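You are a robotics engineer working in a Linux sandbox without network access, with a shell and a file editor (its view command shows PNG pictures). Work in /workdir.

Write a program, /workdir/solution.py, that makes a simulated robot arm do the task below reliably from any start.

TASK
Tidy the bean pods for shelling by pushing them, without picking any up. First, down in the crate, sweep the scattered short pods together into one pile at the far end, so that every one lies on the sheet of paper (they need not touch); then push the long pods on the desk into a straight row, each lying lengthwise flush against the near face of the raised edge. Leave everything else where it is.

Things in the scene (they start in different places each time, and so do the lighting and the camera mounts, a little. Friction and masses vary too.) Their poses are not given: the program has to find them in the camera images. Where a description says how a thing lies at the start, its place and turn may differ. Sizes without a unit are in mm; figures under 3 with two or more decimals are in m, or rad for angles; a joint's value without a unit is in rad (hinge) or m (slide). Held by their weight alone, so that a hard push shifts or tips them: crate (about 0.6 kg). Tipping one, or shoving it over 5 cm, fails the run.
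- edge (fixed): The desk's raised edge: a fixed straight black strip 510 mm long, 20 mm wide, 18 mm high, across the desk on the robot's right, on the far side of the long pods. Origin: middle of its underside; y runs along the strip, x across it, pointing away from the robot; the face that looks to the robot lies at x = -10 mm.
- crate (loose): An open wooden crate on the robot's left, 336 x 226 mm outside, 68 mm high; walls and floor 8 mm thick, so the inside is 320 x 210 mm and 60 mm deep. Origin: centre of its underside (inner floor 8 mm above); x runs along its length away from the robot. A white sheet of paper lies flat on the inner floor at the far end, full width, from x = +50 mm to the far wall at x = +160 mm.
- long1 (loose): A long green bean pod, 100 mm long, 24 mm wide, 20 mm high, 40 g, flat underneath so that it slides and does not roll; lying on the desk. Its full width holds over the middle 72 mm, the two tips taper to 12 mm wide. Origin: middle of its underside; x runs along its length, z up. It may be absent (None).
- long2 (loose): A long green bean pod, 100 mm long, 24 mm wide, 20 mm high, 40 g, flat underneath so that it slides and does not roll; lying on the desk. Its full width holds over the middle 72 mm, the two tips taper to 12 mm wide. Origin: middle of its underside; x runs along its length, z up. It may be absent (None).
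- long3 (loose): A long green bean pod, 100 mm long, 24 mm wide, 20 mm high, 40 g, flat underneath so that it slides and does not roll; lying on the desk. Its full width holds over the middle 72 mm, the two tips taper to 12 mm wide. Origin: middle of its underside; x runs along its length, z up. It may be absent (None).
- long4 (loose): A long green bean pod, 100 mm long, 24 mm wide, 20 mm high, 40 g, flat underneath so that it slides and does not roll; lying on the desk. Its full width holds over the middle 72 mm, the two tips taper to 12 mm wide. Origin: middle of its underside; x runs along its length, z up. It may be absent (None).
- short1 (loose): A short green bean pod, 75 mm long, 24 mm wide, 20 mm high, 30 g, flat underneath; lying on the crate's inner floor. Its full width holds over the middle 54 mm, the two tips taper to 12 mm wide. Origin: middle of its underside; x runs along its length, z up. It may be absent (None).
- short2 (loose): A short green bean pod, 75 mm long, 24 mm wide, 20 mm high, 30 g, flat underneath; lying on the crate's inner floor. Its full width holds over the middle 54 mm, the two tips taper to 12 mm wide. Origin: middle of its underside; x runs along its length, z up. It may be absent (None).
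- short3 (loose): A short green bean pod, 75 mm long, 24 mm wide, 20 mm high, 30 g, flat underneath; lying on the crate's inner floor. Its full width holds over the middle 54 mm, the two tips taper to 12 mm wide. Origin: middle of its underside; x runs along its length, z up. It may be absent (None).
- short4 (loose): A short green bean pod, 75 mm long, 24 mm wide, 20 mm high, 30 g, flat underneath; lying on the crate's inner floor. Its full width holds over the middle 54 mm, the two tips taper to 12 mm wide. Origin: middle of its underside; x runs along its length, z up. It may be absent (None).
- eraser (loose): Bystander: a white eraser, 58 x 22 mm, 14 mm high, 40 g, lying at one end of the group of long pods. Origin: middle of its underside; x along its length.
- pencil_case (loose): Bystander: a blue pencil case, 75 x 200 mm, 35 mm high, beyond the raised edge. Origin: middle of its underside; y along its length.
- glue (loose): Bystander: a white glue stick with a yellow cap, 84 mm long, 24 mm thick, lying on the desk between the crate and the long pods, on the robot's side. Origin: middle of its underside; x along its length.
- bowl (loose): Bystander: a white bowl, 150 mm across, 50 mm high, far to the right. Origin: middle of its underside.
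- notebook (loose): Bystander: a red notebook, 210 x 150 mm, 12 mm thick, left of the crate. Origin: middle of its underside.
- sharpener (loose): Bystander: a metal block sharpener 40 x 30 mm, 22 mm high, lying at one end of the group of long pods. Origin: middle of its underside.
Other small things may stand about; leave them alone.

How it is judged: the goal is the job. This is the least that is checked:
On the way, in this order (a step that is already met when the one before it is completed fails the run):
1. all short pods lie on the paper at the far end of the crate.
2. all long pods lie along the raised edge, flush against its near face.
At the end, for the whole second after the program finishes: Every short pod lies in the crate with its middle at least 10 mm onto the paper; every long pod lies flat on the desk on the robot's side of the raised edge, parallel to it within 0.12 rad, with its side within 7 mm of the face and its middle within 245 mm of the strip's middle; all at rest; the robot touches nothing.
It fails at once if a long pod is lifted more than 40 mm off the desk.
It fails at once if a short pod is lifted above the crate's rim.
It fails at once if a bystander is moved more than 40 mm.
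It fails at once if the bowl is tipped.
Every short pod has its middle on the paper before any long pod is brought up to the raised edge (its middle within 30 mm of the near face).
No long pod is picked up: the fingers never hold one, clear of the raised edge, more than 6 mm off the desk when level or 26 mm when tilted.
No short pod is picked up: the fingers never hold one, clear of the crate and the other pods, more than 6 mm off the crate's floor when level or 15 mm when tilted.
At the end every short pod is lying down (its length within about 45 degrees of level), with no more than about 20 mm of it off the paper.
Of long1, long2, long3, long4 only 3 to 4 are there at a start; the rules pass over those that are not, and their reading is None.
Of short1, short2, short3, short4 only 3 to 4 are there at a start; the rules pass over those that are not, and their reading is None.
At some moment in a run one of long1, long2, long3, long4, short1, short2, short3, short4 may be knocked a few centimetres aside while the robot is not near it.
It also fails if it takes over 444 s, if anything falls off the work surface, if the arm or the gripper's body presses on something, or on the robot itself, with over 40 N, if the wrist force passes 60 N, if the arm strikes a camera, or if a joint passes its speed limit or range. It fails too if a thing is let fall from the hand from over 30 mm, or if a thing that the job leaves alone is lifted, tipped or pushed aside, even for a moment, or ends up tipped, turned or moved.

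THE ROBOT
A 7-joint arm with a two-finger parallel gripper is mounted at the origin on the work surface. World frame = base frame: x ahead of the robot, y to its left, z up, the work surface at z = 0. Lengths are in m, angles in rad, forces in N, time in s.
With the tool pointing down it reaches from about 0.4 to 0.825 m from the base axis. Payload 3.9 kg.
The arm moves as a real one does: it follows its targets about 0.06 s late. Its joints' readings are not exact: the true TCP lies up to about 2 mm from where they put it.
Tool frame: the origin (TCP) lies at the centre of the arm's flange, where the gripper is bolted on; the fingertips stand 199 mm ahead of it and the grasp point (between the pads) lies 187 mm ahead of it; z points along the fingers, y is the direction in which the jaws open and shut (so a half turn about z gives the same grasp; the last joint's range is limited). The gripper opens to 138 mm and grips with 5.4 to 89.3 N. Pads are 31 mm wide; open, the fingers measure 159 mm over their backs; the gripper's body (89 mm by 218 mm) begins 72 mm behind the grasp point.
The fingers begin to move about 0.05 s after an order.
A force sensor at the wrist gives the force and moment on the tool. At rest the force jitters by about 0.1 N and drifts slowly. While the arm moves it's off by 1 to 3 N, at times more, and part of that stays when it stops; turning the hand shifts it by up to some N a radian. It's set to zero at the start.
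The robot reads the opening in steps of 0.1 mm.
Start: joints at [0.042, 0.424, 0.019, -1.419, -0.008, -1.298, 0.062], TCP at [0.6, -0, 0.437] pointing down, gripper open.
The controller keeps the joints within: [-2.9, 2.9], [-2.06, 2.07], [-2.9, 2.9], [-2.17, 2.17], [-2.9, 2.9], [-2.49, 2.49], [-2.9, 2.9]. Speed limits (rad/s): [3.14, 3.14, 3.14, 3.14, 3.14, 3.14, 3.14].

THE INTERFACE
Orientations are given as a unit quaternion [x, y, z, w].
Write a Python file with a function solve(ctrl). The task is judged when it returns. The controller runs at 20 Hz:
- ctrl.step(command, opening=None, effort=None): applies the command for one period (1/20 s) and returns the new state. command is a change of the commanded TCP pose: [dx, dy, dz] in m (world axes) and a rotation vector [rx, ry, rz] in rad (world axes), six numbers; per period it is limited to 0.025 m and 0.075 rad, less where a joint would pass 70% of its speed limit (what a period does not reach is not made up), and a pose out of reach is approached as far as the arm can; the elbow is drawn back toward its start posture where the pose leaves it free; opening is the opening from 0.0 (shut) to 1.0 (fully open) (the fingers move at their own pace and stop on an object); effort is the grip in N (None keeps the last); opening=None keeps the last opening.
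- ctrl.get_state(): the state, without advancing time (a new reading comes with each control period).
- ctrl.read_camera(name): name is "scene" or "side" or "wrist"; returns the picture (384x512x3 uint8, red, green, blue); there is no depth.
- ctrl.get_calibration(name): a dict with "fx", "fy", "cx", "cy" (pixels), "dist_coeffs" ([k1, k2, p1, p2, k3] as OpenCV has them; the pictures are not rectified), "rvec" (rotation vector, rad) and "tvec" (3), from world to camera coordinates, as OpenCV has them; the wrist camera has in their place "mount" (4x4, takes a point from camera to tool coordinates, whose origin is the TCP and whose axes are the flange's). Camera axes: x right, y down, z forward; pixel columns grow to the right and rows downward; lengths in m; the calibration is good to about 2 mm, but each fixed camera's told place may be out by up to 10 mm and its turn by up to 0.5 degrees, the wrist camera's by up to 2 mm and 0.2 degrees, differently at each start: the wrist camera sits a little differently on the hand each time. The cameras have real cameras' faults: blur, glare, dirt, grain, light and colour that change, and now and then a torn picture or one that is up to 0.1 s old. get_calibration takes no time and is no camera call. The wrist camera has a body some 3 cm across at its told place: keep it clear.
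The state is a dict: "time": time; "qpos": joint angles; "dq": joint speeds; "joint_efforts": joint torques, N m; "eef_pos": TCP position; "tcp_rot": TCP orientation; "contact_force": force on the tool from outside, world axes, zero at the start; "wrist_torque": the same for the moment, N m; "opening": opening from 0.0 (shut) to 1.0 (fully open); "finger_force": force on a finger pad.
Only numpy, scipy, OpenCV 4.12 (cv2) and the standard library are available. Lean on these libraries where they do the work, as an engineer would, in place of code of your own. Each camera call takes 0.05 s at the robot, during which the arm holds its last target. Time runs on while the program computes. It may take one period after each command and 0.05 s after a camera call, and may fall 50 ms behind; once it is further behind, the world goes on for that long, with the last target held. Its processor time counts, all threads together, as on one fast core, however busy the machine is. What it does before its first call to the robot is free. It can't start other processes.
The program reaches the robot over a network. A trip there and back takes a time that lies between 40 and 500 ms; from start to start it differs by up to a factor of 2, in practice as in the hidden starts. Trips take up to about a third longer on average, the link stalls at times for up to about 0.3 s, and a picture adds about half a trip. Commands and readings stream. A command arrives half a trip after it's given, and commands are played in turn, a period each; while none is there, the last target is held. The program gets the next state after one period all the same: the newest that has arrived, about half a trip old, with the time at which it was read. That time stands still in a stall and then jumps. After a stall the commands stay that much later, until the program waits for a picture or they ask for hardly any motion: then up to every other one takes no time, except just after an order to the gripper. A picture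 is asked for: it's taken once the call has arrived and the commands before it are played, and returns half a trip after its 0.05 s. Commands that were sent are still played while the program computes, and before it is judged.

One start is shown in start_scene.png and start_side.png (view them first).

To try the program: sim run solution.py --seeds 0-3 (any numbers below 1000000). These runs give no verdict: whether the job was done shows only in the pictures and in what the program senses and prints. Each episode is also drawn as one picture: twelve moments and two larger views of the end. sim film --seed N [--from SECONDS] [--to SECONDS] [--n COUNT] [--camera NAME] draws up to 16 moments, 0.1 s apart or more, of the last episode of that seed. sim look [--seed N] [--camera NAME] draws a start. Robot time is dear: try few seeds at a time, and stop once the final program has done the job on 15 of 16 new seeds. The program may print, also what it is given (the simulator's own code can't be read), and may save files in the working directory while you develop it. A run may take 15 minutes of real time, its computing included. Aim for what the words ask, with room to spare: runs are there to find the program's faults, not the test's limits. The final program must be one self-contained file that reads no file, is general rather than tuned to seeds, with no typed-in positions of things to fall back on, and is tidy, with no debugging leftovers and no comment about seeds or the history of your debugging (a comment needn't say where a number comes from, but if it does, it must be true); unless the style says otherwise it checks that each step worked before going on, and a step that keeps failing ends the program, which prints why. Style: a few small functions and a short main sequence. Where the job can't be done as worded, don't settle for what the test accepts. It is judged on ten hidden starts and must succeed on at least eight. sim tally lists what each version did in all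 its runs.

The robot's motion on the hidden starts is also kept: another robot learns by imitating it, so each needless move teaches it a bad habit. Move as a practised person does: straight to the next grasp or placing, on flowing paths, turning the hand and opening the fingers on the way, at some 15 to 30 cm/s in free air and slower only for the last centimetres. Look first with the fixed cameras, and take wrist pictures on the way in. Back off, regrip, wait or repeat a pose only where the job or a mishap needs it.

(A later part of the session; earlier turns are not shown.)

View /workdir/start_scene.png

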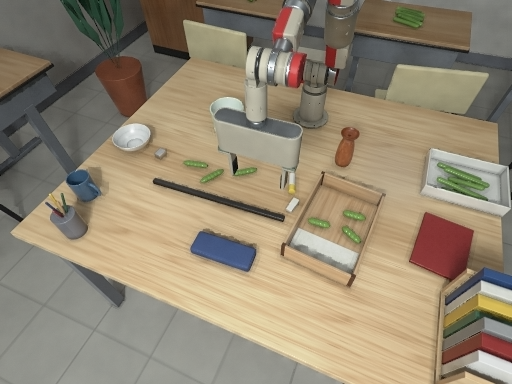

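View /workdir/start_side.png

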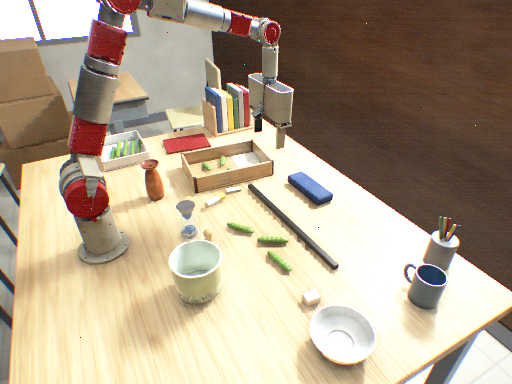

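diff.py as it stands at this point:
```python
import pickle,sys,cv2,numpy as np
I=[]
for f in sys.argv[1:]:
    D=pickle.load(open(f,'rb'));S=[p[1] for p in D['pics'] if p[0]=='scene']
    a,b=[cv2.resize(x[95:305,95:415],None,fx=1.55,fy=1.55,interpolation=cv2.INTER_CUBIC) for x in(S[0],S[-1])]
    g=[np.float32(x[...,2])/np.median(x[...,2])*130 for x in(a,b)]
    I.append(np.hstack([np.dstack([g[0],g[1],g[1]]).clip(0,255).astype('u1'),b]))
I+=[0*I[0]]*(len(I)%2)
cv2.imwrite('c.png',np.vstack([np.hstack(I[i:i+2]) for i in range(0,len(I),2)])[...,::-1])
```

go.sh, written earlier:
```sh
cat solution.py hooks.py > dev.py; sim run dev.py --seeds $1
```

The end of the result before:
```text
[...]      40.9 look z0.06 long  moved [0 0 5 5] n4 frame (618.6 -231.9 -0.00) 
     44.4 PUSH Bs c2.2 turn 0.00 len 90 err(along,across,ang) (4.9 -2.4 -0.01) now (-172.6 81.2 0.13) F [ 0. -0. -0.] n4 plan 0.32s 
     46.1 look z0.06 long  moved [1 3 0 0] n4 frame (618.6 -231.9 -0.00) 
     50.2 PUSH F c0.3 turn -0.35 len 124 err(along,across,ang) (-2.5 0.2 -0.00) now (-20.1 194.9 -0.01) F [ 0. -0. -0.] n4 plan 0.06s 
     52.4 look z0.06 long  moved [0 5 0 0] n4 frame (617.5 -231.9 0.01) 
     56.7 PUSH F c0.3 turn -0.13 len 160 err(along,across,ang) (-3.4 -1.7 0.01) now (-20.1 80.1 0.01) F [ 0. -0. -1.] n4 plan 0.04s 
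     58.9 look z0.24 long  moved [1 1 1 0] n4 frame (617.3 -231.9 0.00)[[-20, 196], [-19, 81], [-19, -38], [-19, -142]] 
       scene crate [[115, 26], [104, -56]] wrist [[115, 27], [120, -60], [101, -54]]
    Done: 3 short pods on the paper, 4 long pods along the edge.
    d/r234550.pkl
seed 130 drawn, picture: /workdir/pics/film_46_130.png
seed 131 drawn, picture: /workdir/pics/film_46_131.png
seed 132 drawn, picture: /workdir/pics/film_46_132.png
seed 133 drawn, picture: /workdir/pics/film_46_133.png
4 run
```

```bash
cd /workdir && sh go.sh 134-137 > run134.log; cut -c1-150 run134.log | grep -v '^ *[0-9.]* look z0.0'; python3 diff.py $(grep -ho 'd/r.*pkl' run130.log run134.log)
```

View /workdir/c.png

```text
seed 134: ran (69.3 s, 4.82 s of it while the program computed)
  peaks (forces smoothed over 0.04 s; joint_speed as a share of its limit): {'wrist_N': 6.88, 'joint_speed': 0.43}
  printed:
      4.0 look z0.24 short moved [8 6 7] n3 frame (558.6 337.1 0.01)[[-1, 56], [1, -56], [-65, -55]] 
     11.1 PUSH F c1.3 turn 0.00 len 183 err(along,across,ang) (-5.3 -3.5 -0.05) now (101.5 -61.2 -0.05) F [ 0.  0. -1.] n3 plan 0.17s 
     17.1 PUSH F c0.6 turn 0.00 len 146 err(along,across,ang) (2.3 -1.6 -0.04) now (116.6 36.4 -0.04) F [ 1. -0. -0.] n3 plan 0.06s 
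     20.8 look z0.24 long  moved [65  5  0  1] n4 frame (663.3 -165.5 0.02)[[-202, 211], [-125, 74], [-205, -168], [-289, -25]] 
       scene crate [[116, 33], [100, -62]] wrist [[117, 36], [119, -55], [99, -56]]
     28.3 PUSH F c0.3 turn 0.72 len 125 err(along,across,ang) (1.5 -3.3 0.00) now (-21.3 51.8 0.00) F [ 0.  0. -0.] n4 plan 0.72s 
     33.9 PUSH Bs c5.0 turn 0.00 len 25 err(along,across,ang) (-2.1 -2.3 0.02) now (-218.3 202.0 -0.84) F [ 0.  0. -0.] n4 plan 0.64s 
     42.5 PUSH Hs c3.8 turn 0.00 len 53 err(along,across,ang) (-0.8 -0.2 -0.01) now (-189.9 169.6 -0.85) F [ 1. -0. -0.] n4 plan 0.58s 
     50.0 PUSH F c0.5 turn 0.85 len 193 err(along,across,ang) (5.4 0.7 0.01) now (-20.8 186.8 0.01) F [ 0. -0. -0.] n4 plan 0.11s 
     57.8 PUSH F c0.4 turn 0.15 len 279 err(along,across,ang) (0.4 -2.0 -0.00) now (-21.0 -62.7 -0.01) F [ 0. -0. -0.] n4 plan 0.07s 
     64.7 PUSH F c0.4 turn -0.37 len 202 err(along,across,ang) (-3.0 -1.2 0.00) now (-20.8 -184.5 0.00) F [ 1.  0. -0.] n4 plan 0.04s 
     67.3 look z0.24 long  moved [3 2 1 1] n4 frame (665.9 -165.5 0.03)[[-20, -182], [-20, -63], [-20, 52], [-20, 187]] 
       scene crate [[116, 33], [100, -61]] wrist [[117, 36], [119, -55], [99, -56]]
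    Done: 3 short pods on the paper, 4 long pods along the edge.
    d/r175449.pkl
seed 135: ran (70.98 s, 3.5 s of it while the program computed)
  peaks (forces smoothed over 0.04 s; joint_speed as a share of its limit): {'wrist_N': 16.41, 'joint_speed': 0.44}
  printed:
      4.3 look z0.24 short moved [9 9 9 7] n4 frame (544.8 276.5 -0.02)[[10, 47], [-60, 55], [9, -64], [-56, -53]] 
     11.8 PUSH F c0.8 turn 0.15 len 172 err(along,across,ang) (1.8 -1.9 0.01) now (99.9 42.0 0.01) F [ 0.  0. -1.] n4 plan 0.27s 
     18.2 PUSH F c1.3 turn 0.00 len 166 err(along,across,ang) (-5.1 -1.1 0.04) now (99.1 -59.0 0.04) F [ 0.  0. -0.] n4 plan 0.14s 
     21.6 look z0.24 long  moved [ 1 10  4  7] n4 frame (642.9 -234.0 0.04)[[-150, 256], [-187, 69], [-142, -83], [-246, 6]] 
       scene crate [[98, -59], [98, 43], [115, -63], [116, 42]] wrist [[123, 41], [99, -59], [119, -64], [102, 42]]
     29.4 PUSH F c0.5 turn 0.16 len 174 err(along,across,ang) (1.4 -0.1 0.01) now (-25.3 -172.7 0.00) F [ 0. -0. -0.] n4 plan 0.18s 
     32.5 PUSH F c0.0 turn -0.00 len 15 err(along,across,ang) (4.7 -0.9 0.01) now (-21.7 -167.9 0.01) F [ 0.  0. -0.] n4 plan 0.15s 
     39.9 PUSH B c1.2 turn -0.01 len 172 err(along,across,ang) (2.2 0.1 0.00) now (-21.3 74.2 0.00) F [ 1.  0. -0.] n4 plan 0.11s 
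     48.2 PUSH F c0.5 turn -0.36 len 248 err(along,across,ang) (-2.3 -0.3 0.02) now (-21.5 -49.6 0.02) F [ 0.  0. -1.] n4 plan 0.08s 
     54.5 PUSH F c0.3 turn -0.83 len 66 err(along,across,ang) (-8.5 -0.6 0.01) now (-21.1 50.9 0.01) F [-0.  0. -1.] n4 plan 0.29s 
     61.3 PUSH B c1.2 turn 0.75 len 165 err(along,across,ang) (-0.7 3.2 0.01) now (-25.3 185.7 0.01) F [ 0. -1. -1.] n4 plan 0.05s 
    NO PLAN
     67.2 look z0.24 long  moved [2 6 3 2] n4 frame (643.8 -234.0 0.05)[[-21, -168], [-21, -48], [-22, 184], [-21, 51]] 
     68.8 look z0.24 long  moved [0 0 0 0] n4 frame (643.7 -234.0 0.05)[[-21, -168], [-21, -48], [-21, 52], [-21, 184]] 
       scene crate [[98, -59], [98, 43], [115, -63], [116, 42]] wrist [[123, 41], [99, -59], [119, -64], [102, 42]]
    Done: 4 short pods on the paper, 4 long pods along the edge.
    d/r168943.pkl
seed 136: ran (51.45 s, 2.26 s of it while the program computed)
  peaks (forces smoothed over 0.04 s; joint_speed as a share of its limit): {'wrist_N': 9.03, 'joint_speed': 0.38}
  printed:
      3.8 look z0.24 short moved [8 6 8] n3 frame (521.4 296.5 -0.08)[[14, 47], [8, -58], [-66, 53]] 
     10.7 PUSH F c0.9 turn -0.12 len 177 err(along,across,ang) (-4.8 -7.4 -0.09) now (105.4 33.9 -0.09) F [ 0.  0. -1.] n3 plan 0.16s 
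     16.2 PUSH F c0.7 turn 0.00 len 126 err(along,across,ang) (-1.9 0.4 -0.01) now (114.6 -45.1 -0.01) F [ 0.  0. -1.] n3 plan 0.05s 
     19.5 look z0.24 long  moved [3 6 4 3] n4 frame (607.7 -221.7 -0.04)[[-189, 248], [-124, 121], [-119, -121], [-178, -20]] 
       scene crate [[114, -43], [103, 37]] wrist [[115, -45], [125, 42], [105, 36]]
     26.7 PUSH F c0.3 turn -0.46 len 173 err(along,across,ang) (-0.9 -1.2 -0.00) now (-21.8 -33.0 -0.00) F [ 0.  0. -1.] n4 plan 0.19s 
     32.7 PUSH F c0.2 turn 0.71 len 116 err(along,across,ang) (2.4 -2.3 0.00) now (-21.2 -153.4 -0.00) F [ 0.  0. -0.] n4 plan 0.11s 
     39.7 PUSH F c0.4 turn -0.24 len 138 err(along,across,ang) (4.1 -0.3 0.01) now (-21.0 87.9 0.01) F [ 0. -0. -0.] n4 plan 0.09s 
     46.9 PUSH F c1.4 turn 0.23 len 210 err(along,across,ang) (17.5 0.4 -0.00) now (-21.1 223.5 -0.01) F [ 0. -0. -0.] n4 plan 0.05s 
     49.5 look z0.24 long  moved [0 1 1 1] n4 frame (608.2 -221.7 -0.03)[[-21, 224], [-21, -155], [-21, 87], [-21, -33]] 
       scene crate [[114, -43], [103, 37]] wrist [[115, -45], [125, 42], [105, 36]]
    Done: 3 short pods on the paper, 4 long pods along the edge.
    d/r229405.pkl
seed 137: ran (72.35 s, 4.26 s of it while the program computed)
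  peaks (forces smoothed over 0.04 s; joint_speed as a share of its limit): {'wrist_N': 10.74, 'joint_speed': 0.48}
  printed:
      4.1 look z0.24 short moved [13 15 16] n3 frame (508.0 324.5 -0.05)[[-1, 51], [-77, -64], [-74, 56]] 
     11.3 PUSH F c1.0 turn -0.38 len 189 err(along,across,ang) (0.3 -3.5 0.03) now (101.5 41.7 0.03) F [ 0.  0. -0.] n3 plan 0.22s 
     17.7 PUSH F c1.1 turn 0.35 len 206 err(along,across,ang) (-2.7 0.1 -0.01) now (114.9 -41.6 -0.01) F [ 0.  0. -0.] n3 plan 0.09s 
     21.0 look z0.24 long  moved [5 6 5 5] n4 frame (578.0 -144.1 0.01)[[-103, 55], [-130, 187], [-165, -66], [-187, -217]] 
       scene crate [[115, -41], [100, 42], [115, 39]] wrist [[115, -42], [103, 42], [124, 38]]
     28.1 PUSH F c0.2 turn 0.02 len 98 err(along,across,ang) (2.4 -0.9 -0.00) now (-19.2 39.3 -0.00) F [ 0.  0. -0.] n4 plan 0.64s 
     33.7 PUSH Bs c5.3 turn 0.00 len 30 err(along,across,ang) (-1.6 0.3 -0.00) now (-153.4 176.1 0.37) F [ 1. -0. -0.] n4 plan 0.57s 
     41.1 PUSH F c5.9 turn 0.00 len 168 err(along,across,ang) (-0.8 -1.7 -0.00) now (-19.1 154.1 -0.00) F [ 0.  0. -0.] n4 plan 0.53s 
     47.8 PUSH F c0.3 turn -0.27 len 157 err(along,across,ang) (-7.2 -1.6 0.00) now (-19.8 -82.9 0.01) F [ 0.  0. -0.] n4 plan 0.08s 
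     54.4 PUSH B c1.2 turn -0.61 len 178 err(along,across,ang) (-0.3 -2.6 -0.01) now (-19.4 -194.0 -0.01) F [ 0. -1. -1.] n4 plan 0.06s 
     57.3 look z0.24 long  moved [ 1  2  3 48] n4 frame (574.8 -144.1 0.00)[[-19, -193], [-20, -81], [-20, 39], [-61, 130]] 
       scene crate [[115, -41], [101, 42]] wrist [[115, -42], [103, 42], [124, 38]]
     62.9 PUSH Bs c2.0 turn 0.00 len 40 err(along,across,ang) (8.3 -1.8 0.03) now (-58.7 169.7 0.03) F [ 0.  0. -0.] n4 plan 0.13s 
     67.9 PUSH F c0.1 turn -0.03 len 50 err(along,across,ang) (-1.9 -2.6 -0.00) now (-19.0 166.7 -0.01) F [ 0.  0. -0.] n4 plan 0.02s 
     70.3 look z0.24 long  moved [2 1 1 1] n4 frame (574.3 -144.1 0.00)[[-19, -80], [-19, -193], [-20, 168], [-20, 39]] 
       scene crate [[115, -41], [101, 42]] wrist [[115, -42], [103, 42], [124, 38]]
    Done: 3 short pods on the paper, 4 long pods along the edge.
    d/r231689.pkl
seed 134 drawn, picture: /workdir/pics/film_50_134.png
seed 135 drawn, picture: /workdir/pics/film_50_135.png
seed 136 drawn, picture: /workdir/pics/film_50_136.png
seed 137 drawn, picture: /workdir/pics/film_50_137.png
4 run
```

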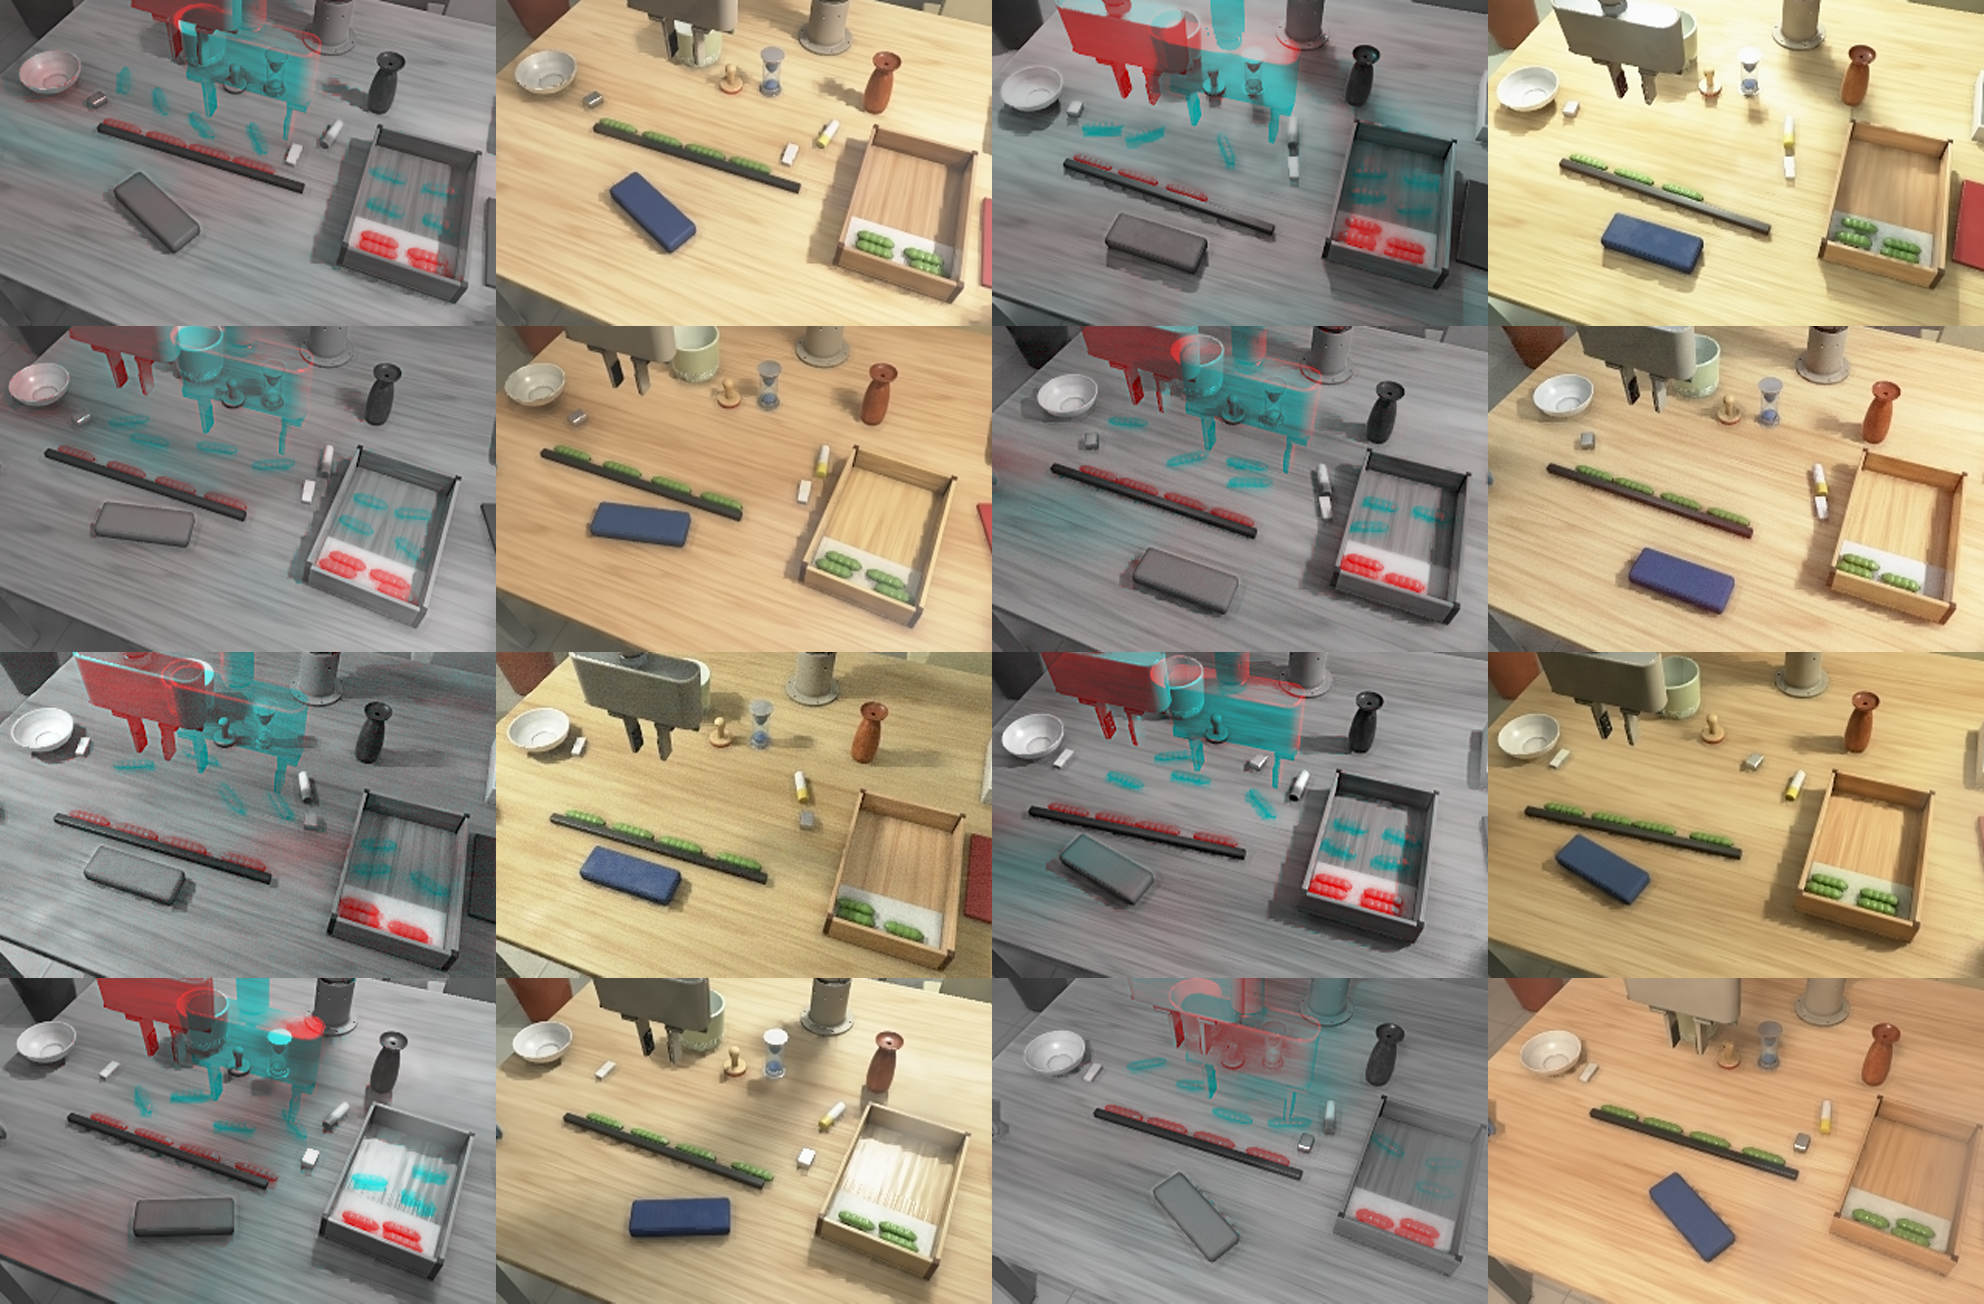

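```bash
cd /workdir && sed -n '/^seed 135/,/Done/p' run134.log | cut -c1-150 | tail -22; python3 show.py d/r168943.pkl a.png 24
```

View /workdir/a.png

```text
       scene crate [[98, -59], [98, 43], [115, -63], [116, 42]] wrist [[123, 41], [99, -59], [119, -64], [102, 42]]
     24.8 look z0.06 long  moved [0 4 5 0] n4 frame (642.9 -234.0 0.04) 
     29.4 PUSH F c0.5 turn 0.16 len 174 err(along,across,ang) (1.4 -0.1 0.01) now (-25.3 -172.7 0.00) F [ 0. -0. -0.] n4 plan 0.18s 
     32.5 PUSH F c0.0 turn -0.00 len 15 err(along,across,ang) (4.7 -0.9 0.01) now (-21.7 -167.9 0.01) F [ 0.  0. -0.] n4 plan 0.15s 
     35.4 look z0.06 long  moved [0 0 0 3] n4 frame (645.7 -233.9 0.05) 
     39.9 PUSH B c1.2 turn -0.01 len 172 err(along,across,ang) (2.2 0.1 0.00) now (-21.3 74.2 0.00) F [ 1.  0. -0.] n4 plan 0.11s 
     43.1 look z0.06 long  moved [0 0 0 0] n4 frame (645.0 -234.0 0.05) 
     48.2 PUSH F c0.5 turn -0.36 len 248 err(along,across,ang) (-2.3 -0.3 0.02) now (-21.5 -49.6 0.02) F [ 0.  0. -1.] n4 plan 0.08s 
     50.7 look z0.06 long  moved [0 0 1 0] n4 frame (644.8 -234.0 0.05) 
     54.5 PUSH F c0.3 turn -0.83 len 66 err(along,across,ang) (-8.5 -0.6 0.01) now (-21.1 50.9 0.01) F [-0.  0. -1.] n4 plan 0.29s 
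     57.1 look z0.06 long  moved [0 0 0 5] n4 frame (644.4 -234.0 0.05) 
     61.3 PUSH B c1.2 turn 0.75 len 165 err(along,across,ang) (-0.7 3.2 0.01) now (-25.3 185.7 0.01) F [ 0. -1. -1.] n4 plan 0.05s 
     64.3 look z0.06 long  moved [4 0 6 0] n4 frame (643.9 -234.0 0.05) 
    NO PLAN
     67.2 look z0.24 long  moved [2 6 3 2] n4 frame (643.8 -234.0 0.05)[[-21, -168], [-21, -48], [-22, 184], [-21, 51]] 
     68.8 look z0.24 long  moved [0 0 0 0] n4 frame (643.7 -234.0 0.05)[[-21, -168], [-21, -48], [-21, 52], [-21, 184]] 
       scene crate [[98, -59], [98, 43], [115, -63], [116, 42]] wrist [[123, 41], [99, -59], [119, -64], [102, 42]]
    Done: 4 short pods on the paper, 4 long pods along the edge.
seed 135 drawn, picture: /workdir/pics/film_50_135.png
seed 136 drawn, picture: /workdir/pics/film_50_136.png
seed 137 drawn, picture: /workdir/pics/film_50_137.png
4 run
```

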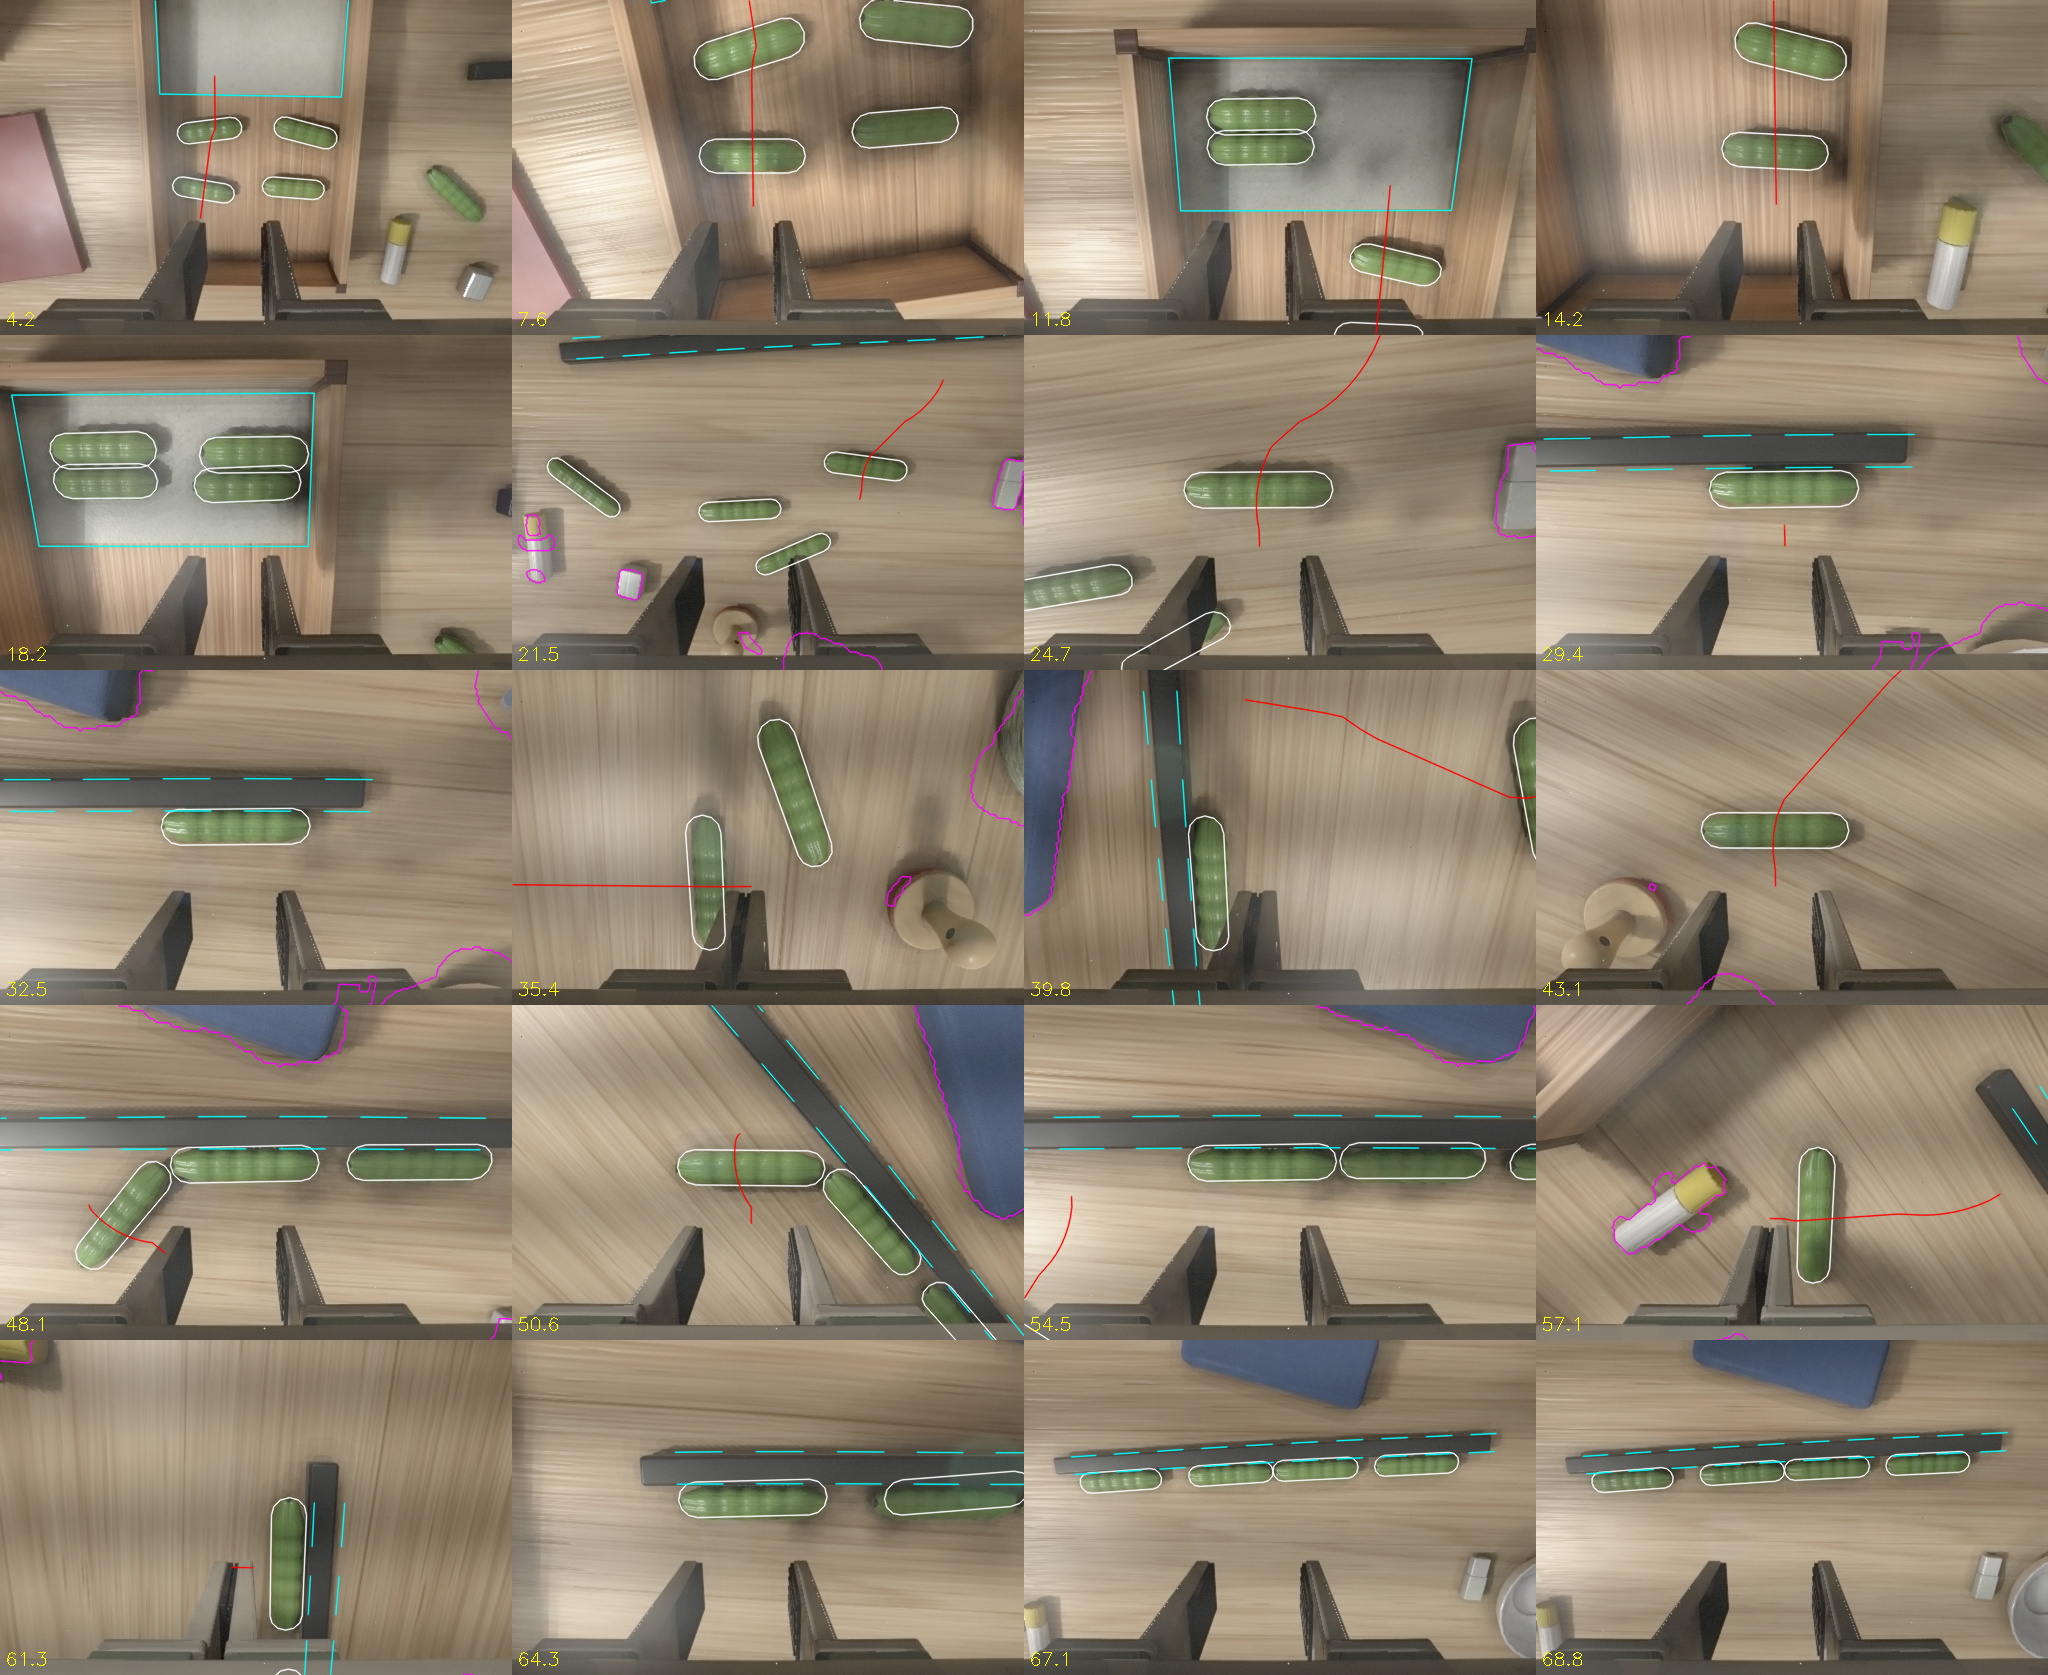

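```bash
cd /workdir && sh go.sh 138-141 > run138.log; cut -c1-150 run138.log | grep -v '^ *[0-9.]* look z0.0'; python3 diff.py $(grep -ho 'd/r.*pkl' run138.log)
```

View /workdir/c.png

```text
seed 138: ran (75.38 s, 51.35 s of it while the program computed)
  peaks (forces smoothed over 0.04 s; joint_speed as a share of its limit): {'wrist_N': 2.74, 'joint_speed': 0.35}
  printed:
      3.3 look z0.24 short moved [ 9  9 11] n3 frame (538.0 236.4 -0.08)[[15, 54], [-58, -45], [2, -60]] 
     10.0 PUSH F c1.1 turn 0.28 len 168 err(along,across,ang) (-3.8 -0.8 0.03) now (98.8 -52.4 0.03) F [ 0. -0. -1.] n3 plan 0.15s 
     15.6 PUSH F c0.6 turn -0.22 len 125 err(along,across,ang) (-8.9 -1.4 -0.05) now (116.4 18.6 -0.05) F [ 0. -0. -1.] n3 plan 0.04s 
     18.9 look z0.24 long  moved [3 3 4 9] n4 frame (584.7 -172.3 0.04)[[-111, 206], [-83, 104], [-147, -214], [-151, -24]] 
       scene crate [[116, 18], [104, -50]] wrist [[116, 19], [128, -65], [102, -51]]
    NO PLAN
     34.7 look z0.24 long  moved [3 4 4 4] n4 frame (585.7 -172.2 0.04)[[-83, 107], [-112, 209], [-147, -210], [-151, -20]] 
    NO PLAN
     47.9 look z0.24 long  moved [0 0 1 1] n4 frame (585.6 -172.2 0.04)[[-82, 107], [-111, 209], [-147, -209], [-150, -20]] 
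    NO PLAN
     61.2 look z0.24 long  moved [0 0 1 1] n4 frame (585.8 -172.2 0.04)[[-111, 209], [-82, 107], [-147, -210], [-151, -20]] 
    NO PLAN
    Stopped: the long pods cannot all be found and reached safely.
    d/r207023.pkl
seed 139: ran (50.64 s, 3.02 s of it while the program computed)
  peaks (forces smoothed over 0.04 s; joint_speed as a share of its limit): {'wrist_N': 4.6, 'joint_speed': 0.55}
  printed:
      3.8 look z0.24 short moved [5 7 4 6] n4 frame (534.4 281.5 -0.07)[[15, -65], [3, 62], [-63, 52], [-62, -65]] 
     11.0 PUSH F c1.2 turn 0.00 len 186 err(along,across,ang) (4.6 -3.7 -0.04) now (101.7 55.7 -0.04) F [ 0.  0. -1.] n4 plan 0.26s 
     17.2 PUSH F c1.5 turn 0.33 len 169 err(along,across,ang) (-6.6 -0.7 0.08) now (98.7 -56.8 0.08) F [ 0.  0. -1.] n4 plan 0.14s 
     20.4 look z0.24 long  moved [3 5 4] n3 frame (578.0 -193.6 -0.08)[[-169, 213], [-172, 110], [-110, -112]] 
       scene crate [[100, 57], [97, -56], [115, -66]] wrist [[99, -57], [103, 57], [116, -64], [121, 61]]
     27.3 PUSH F c0.2 turn 0.32 len 98 err(along,across,ang) (0.2 -3.9 0.00) now (-19.7 -112.1 -0.00) F [ 0.  0. -1.] n3 plan 0.46s 
     34.5 PUSH F c0.3 turn 0.84 len 175 err(along,across,ang) (4.6 -1.3 0.00) now (-19.8 83.7 -0.00) F [ 0.  0. -1.] n3 plan 0.34s 
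     40.5 PUSH Bs c2.9 turn 0.00 len 110 err(along,across,ang) (5.3 5.3 0.05) now (-70.3 178.7 1.23) F [-0. -0. -0.] n3 plan 0.17s 
     46.2 PUSH F c0.4 turn -0.78 len 94 err(along,across,ang) (-7.0 -2.3 -0.01) now (-18.9 187.9 -0.01) F [ 0. -0. -0.] n3 plan 0.01s 
     48.6 look z0.24 long  moved [2 0 1] n3 frame (578.1 -193.6 -0.08)[[-20, -113], [-20, 84], [-19, 188]] 
       scene crate [[97, -55], [100, 57]] wrist [[99, -57], [103, 57], [116, -64], [121, 61]]
    Done: 4 short pods on the paper, 3 long pods along the edge.
    d/r234312.pkl
seed 140: ran (50.33 s, 1.77 s of it while the program computed)
  peaks (forces smoothed over 0.04 s; joint_speed as a share of its limit): {'wrist_N': 6.52, 'joint_speed': 0.39}
  printed:
      3.7 look z0.24 short moved [11  9 12] n3 frame (502.5 274.6 -0.01)[[-1, -63], [-67, -45], [-67, 62]] 
     10.6 PUSH F c1.2 turn 0.38 len 178 err(along,across,ang) (-3.3 1.3 0.03) now (96.7 -54.1 0.03) F [ 0.  0. -0.] n3 plan 0.18s 
     17.2 PUSH F c0.7 turn 0.00 len 207 err(along,across,ang) (4.5 -0.6 -0.02) now (115.6 37.1 -0.02) F [ 0.  0. -1.] n3 plan 0.07s 
     20.6 look z0.24 long  moved [5 4 4 9] n4 frame (590.7 -211.0 0.02)[[-154, -8], [-87, 85], [-138, -140], [-96, 265]] 
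       scene crate [[112, 38], [96, -53], [113, -60]] wrist [[116, 37], [117, -64], [95, -54]]
     27.4 PUSH F c0.3 turn 0.35 len 146 err(along,across,ang) (1.9 -2.6 -0.00) now (-19.8 -32.5 -0.01) F [ 0. -0. -1.] n4 plan 0.12s 
     33.7 PUSH F c0.4 turn -0.60 len 138 err(along,across,ang) (-0.6 -2.3 -0.01) now (-19.7 -158.7 -0.01) F [ 0. -0. -0.] n4 plan 0.08s 
     39.5 PUSH F c0.2 turn -0.16 len 82 err(along,across,ang) (4.8 -1.6 -0.00) now (-19.9 85.8 -0.01) F [ 0. -0. -0.] n4 plan 0.03s 
     45.9 PUSH F c0.8 turn 0.00 len 131 err(along,across,ang) (14.4 -1.1 -0.00) now (-19.7 210.4 -0.01) F [ 0. -0. -1.] n4 plan 0.02s 
     48.4 look z0.24 long  moved [1 1 1 2] n4 frame (590.3 -211.0 0.03)[[-19, -157], [-19, 85], [-19, -33], [-19, 209]] 
       scene crate [[112, 38], [95, -63], [114, -63]] wrist [[116, 37], [117, -64], [95, -54]]
    Done: 3 short pods on the paper, 4 long pods along the edge.
    d/r199588.pkl
seed 141: ran (46.62 s, 1.66 s of it while the program computed)
  peaks (forces smoothed over 0.04 s; joint_speed as a share of its limit): {'wrist_N': 4.53, 'joint_speed': 0.37}
  printed:
      4.3 look z0.24 short moved [11 13 16] n3 frame (540.2 286.9 -0.06)[[16, 59], [-62, -54], [-75, 58]] 
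     11.7 PUSH F c1.4 turn 0.00 len 185 err(along,across,ang) (-3.1 -1.9 -0.04) now (99.9 53.7 -0.04) F [ 0.  0. -1.] n3 plan 0.21s 
     18.2 PUSH F c0.6 turn 0.00 len 189 err(along,across,ang) (-1.4 2.8 0.00) now (112.2 -30.3 0.00) F [ 0.  0. -0.] n3 plan 0.07s 
     21.7 look z0.24 long  moved [16  7 12] n3 frame (607.3 -187.9 -0.01)[[-146, -222], [-173, -121], [-128, 101]] 
       scene crate [[110, -29], [112, 57]] wrist [[112, -30], [101, 56], [120, 59]]
     28.7 PUSH F c0.2 turn -0.51 len 123 err(along,across,ang) (-0.9 0.9 0.00) now (-21.5 110.1 -0.00) F [ 0.  0. -1.] n3 plan 0.09s 
     35.6 PUSH F c0.4 turn 0.12 len 164 err(along,across,ang) (-4.9 -1.4 0.00) now (-21.6 -87.2 0.00) F [ 0.  0. -1.] n3 plan 0.05s 
     41.9 PUSH F c0.4 turn 0.30 len 137 err(along,across,ang) (2.0 -2.3 -0.01) now (-20.4 -197.1 -0.01) F [ 0.  1. -1.] n3 plan 0.03s 
     44.5 look z0.24 long  moved [2 2 2] n3 frame (607.4 -187.9 -0.00)[[-21, -87], [-21, -199], [-21, 112]] 
       scene crate [[110, -29], [97, 54], [113, 58]] wrist [[112, -30], [101, 56], [120, 59]]
    Done: 3 short pods on the paper, 3 long pods along the edge.
    d/r233962.pkl
seed 138 drawn, picture: /workdir/pics/film_54_138.png
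seed 139 drawn, picture: /workdir/pics/film_54_139.png
seed 140 drawn, picture: /workdir/pics/film_54_140.png
seed 141 drawn, picture: /workdir/pics/film_54_141.png
4 run
```

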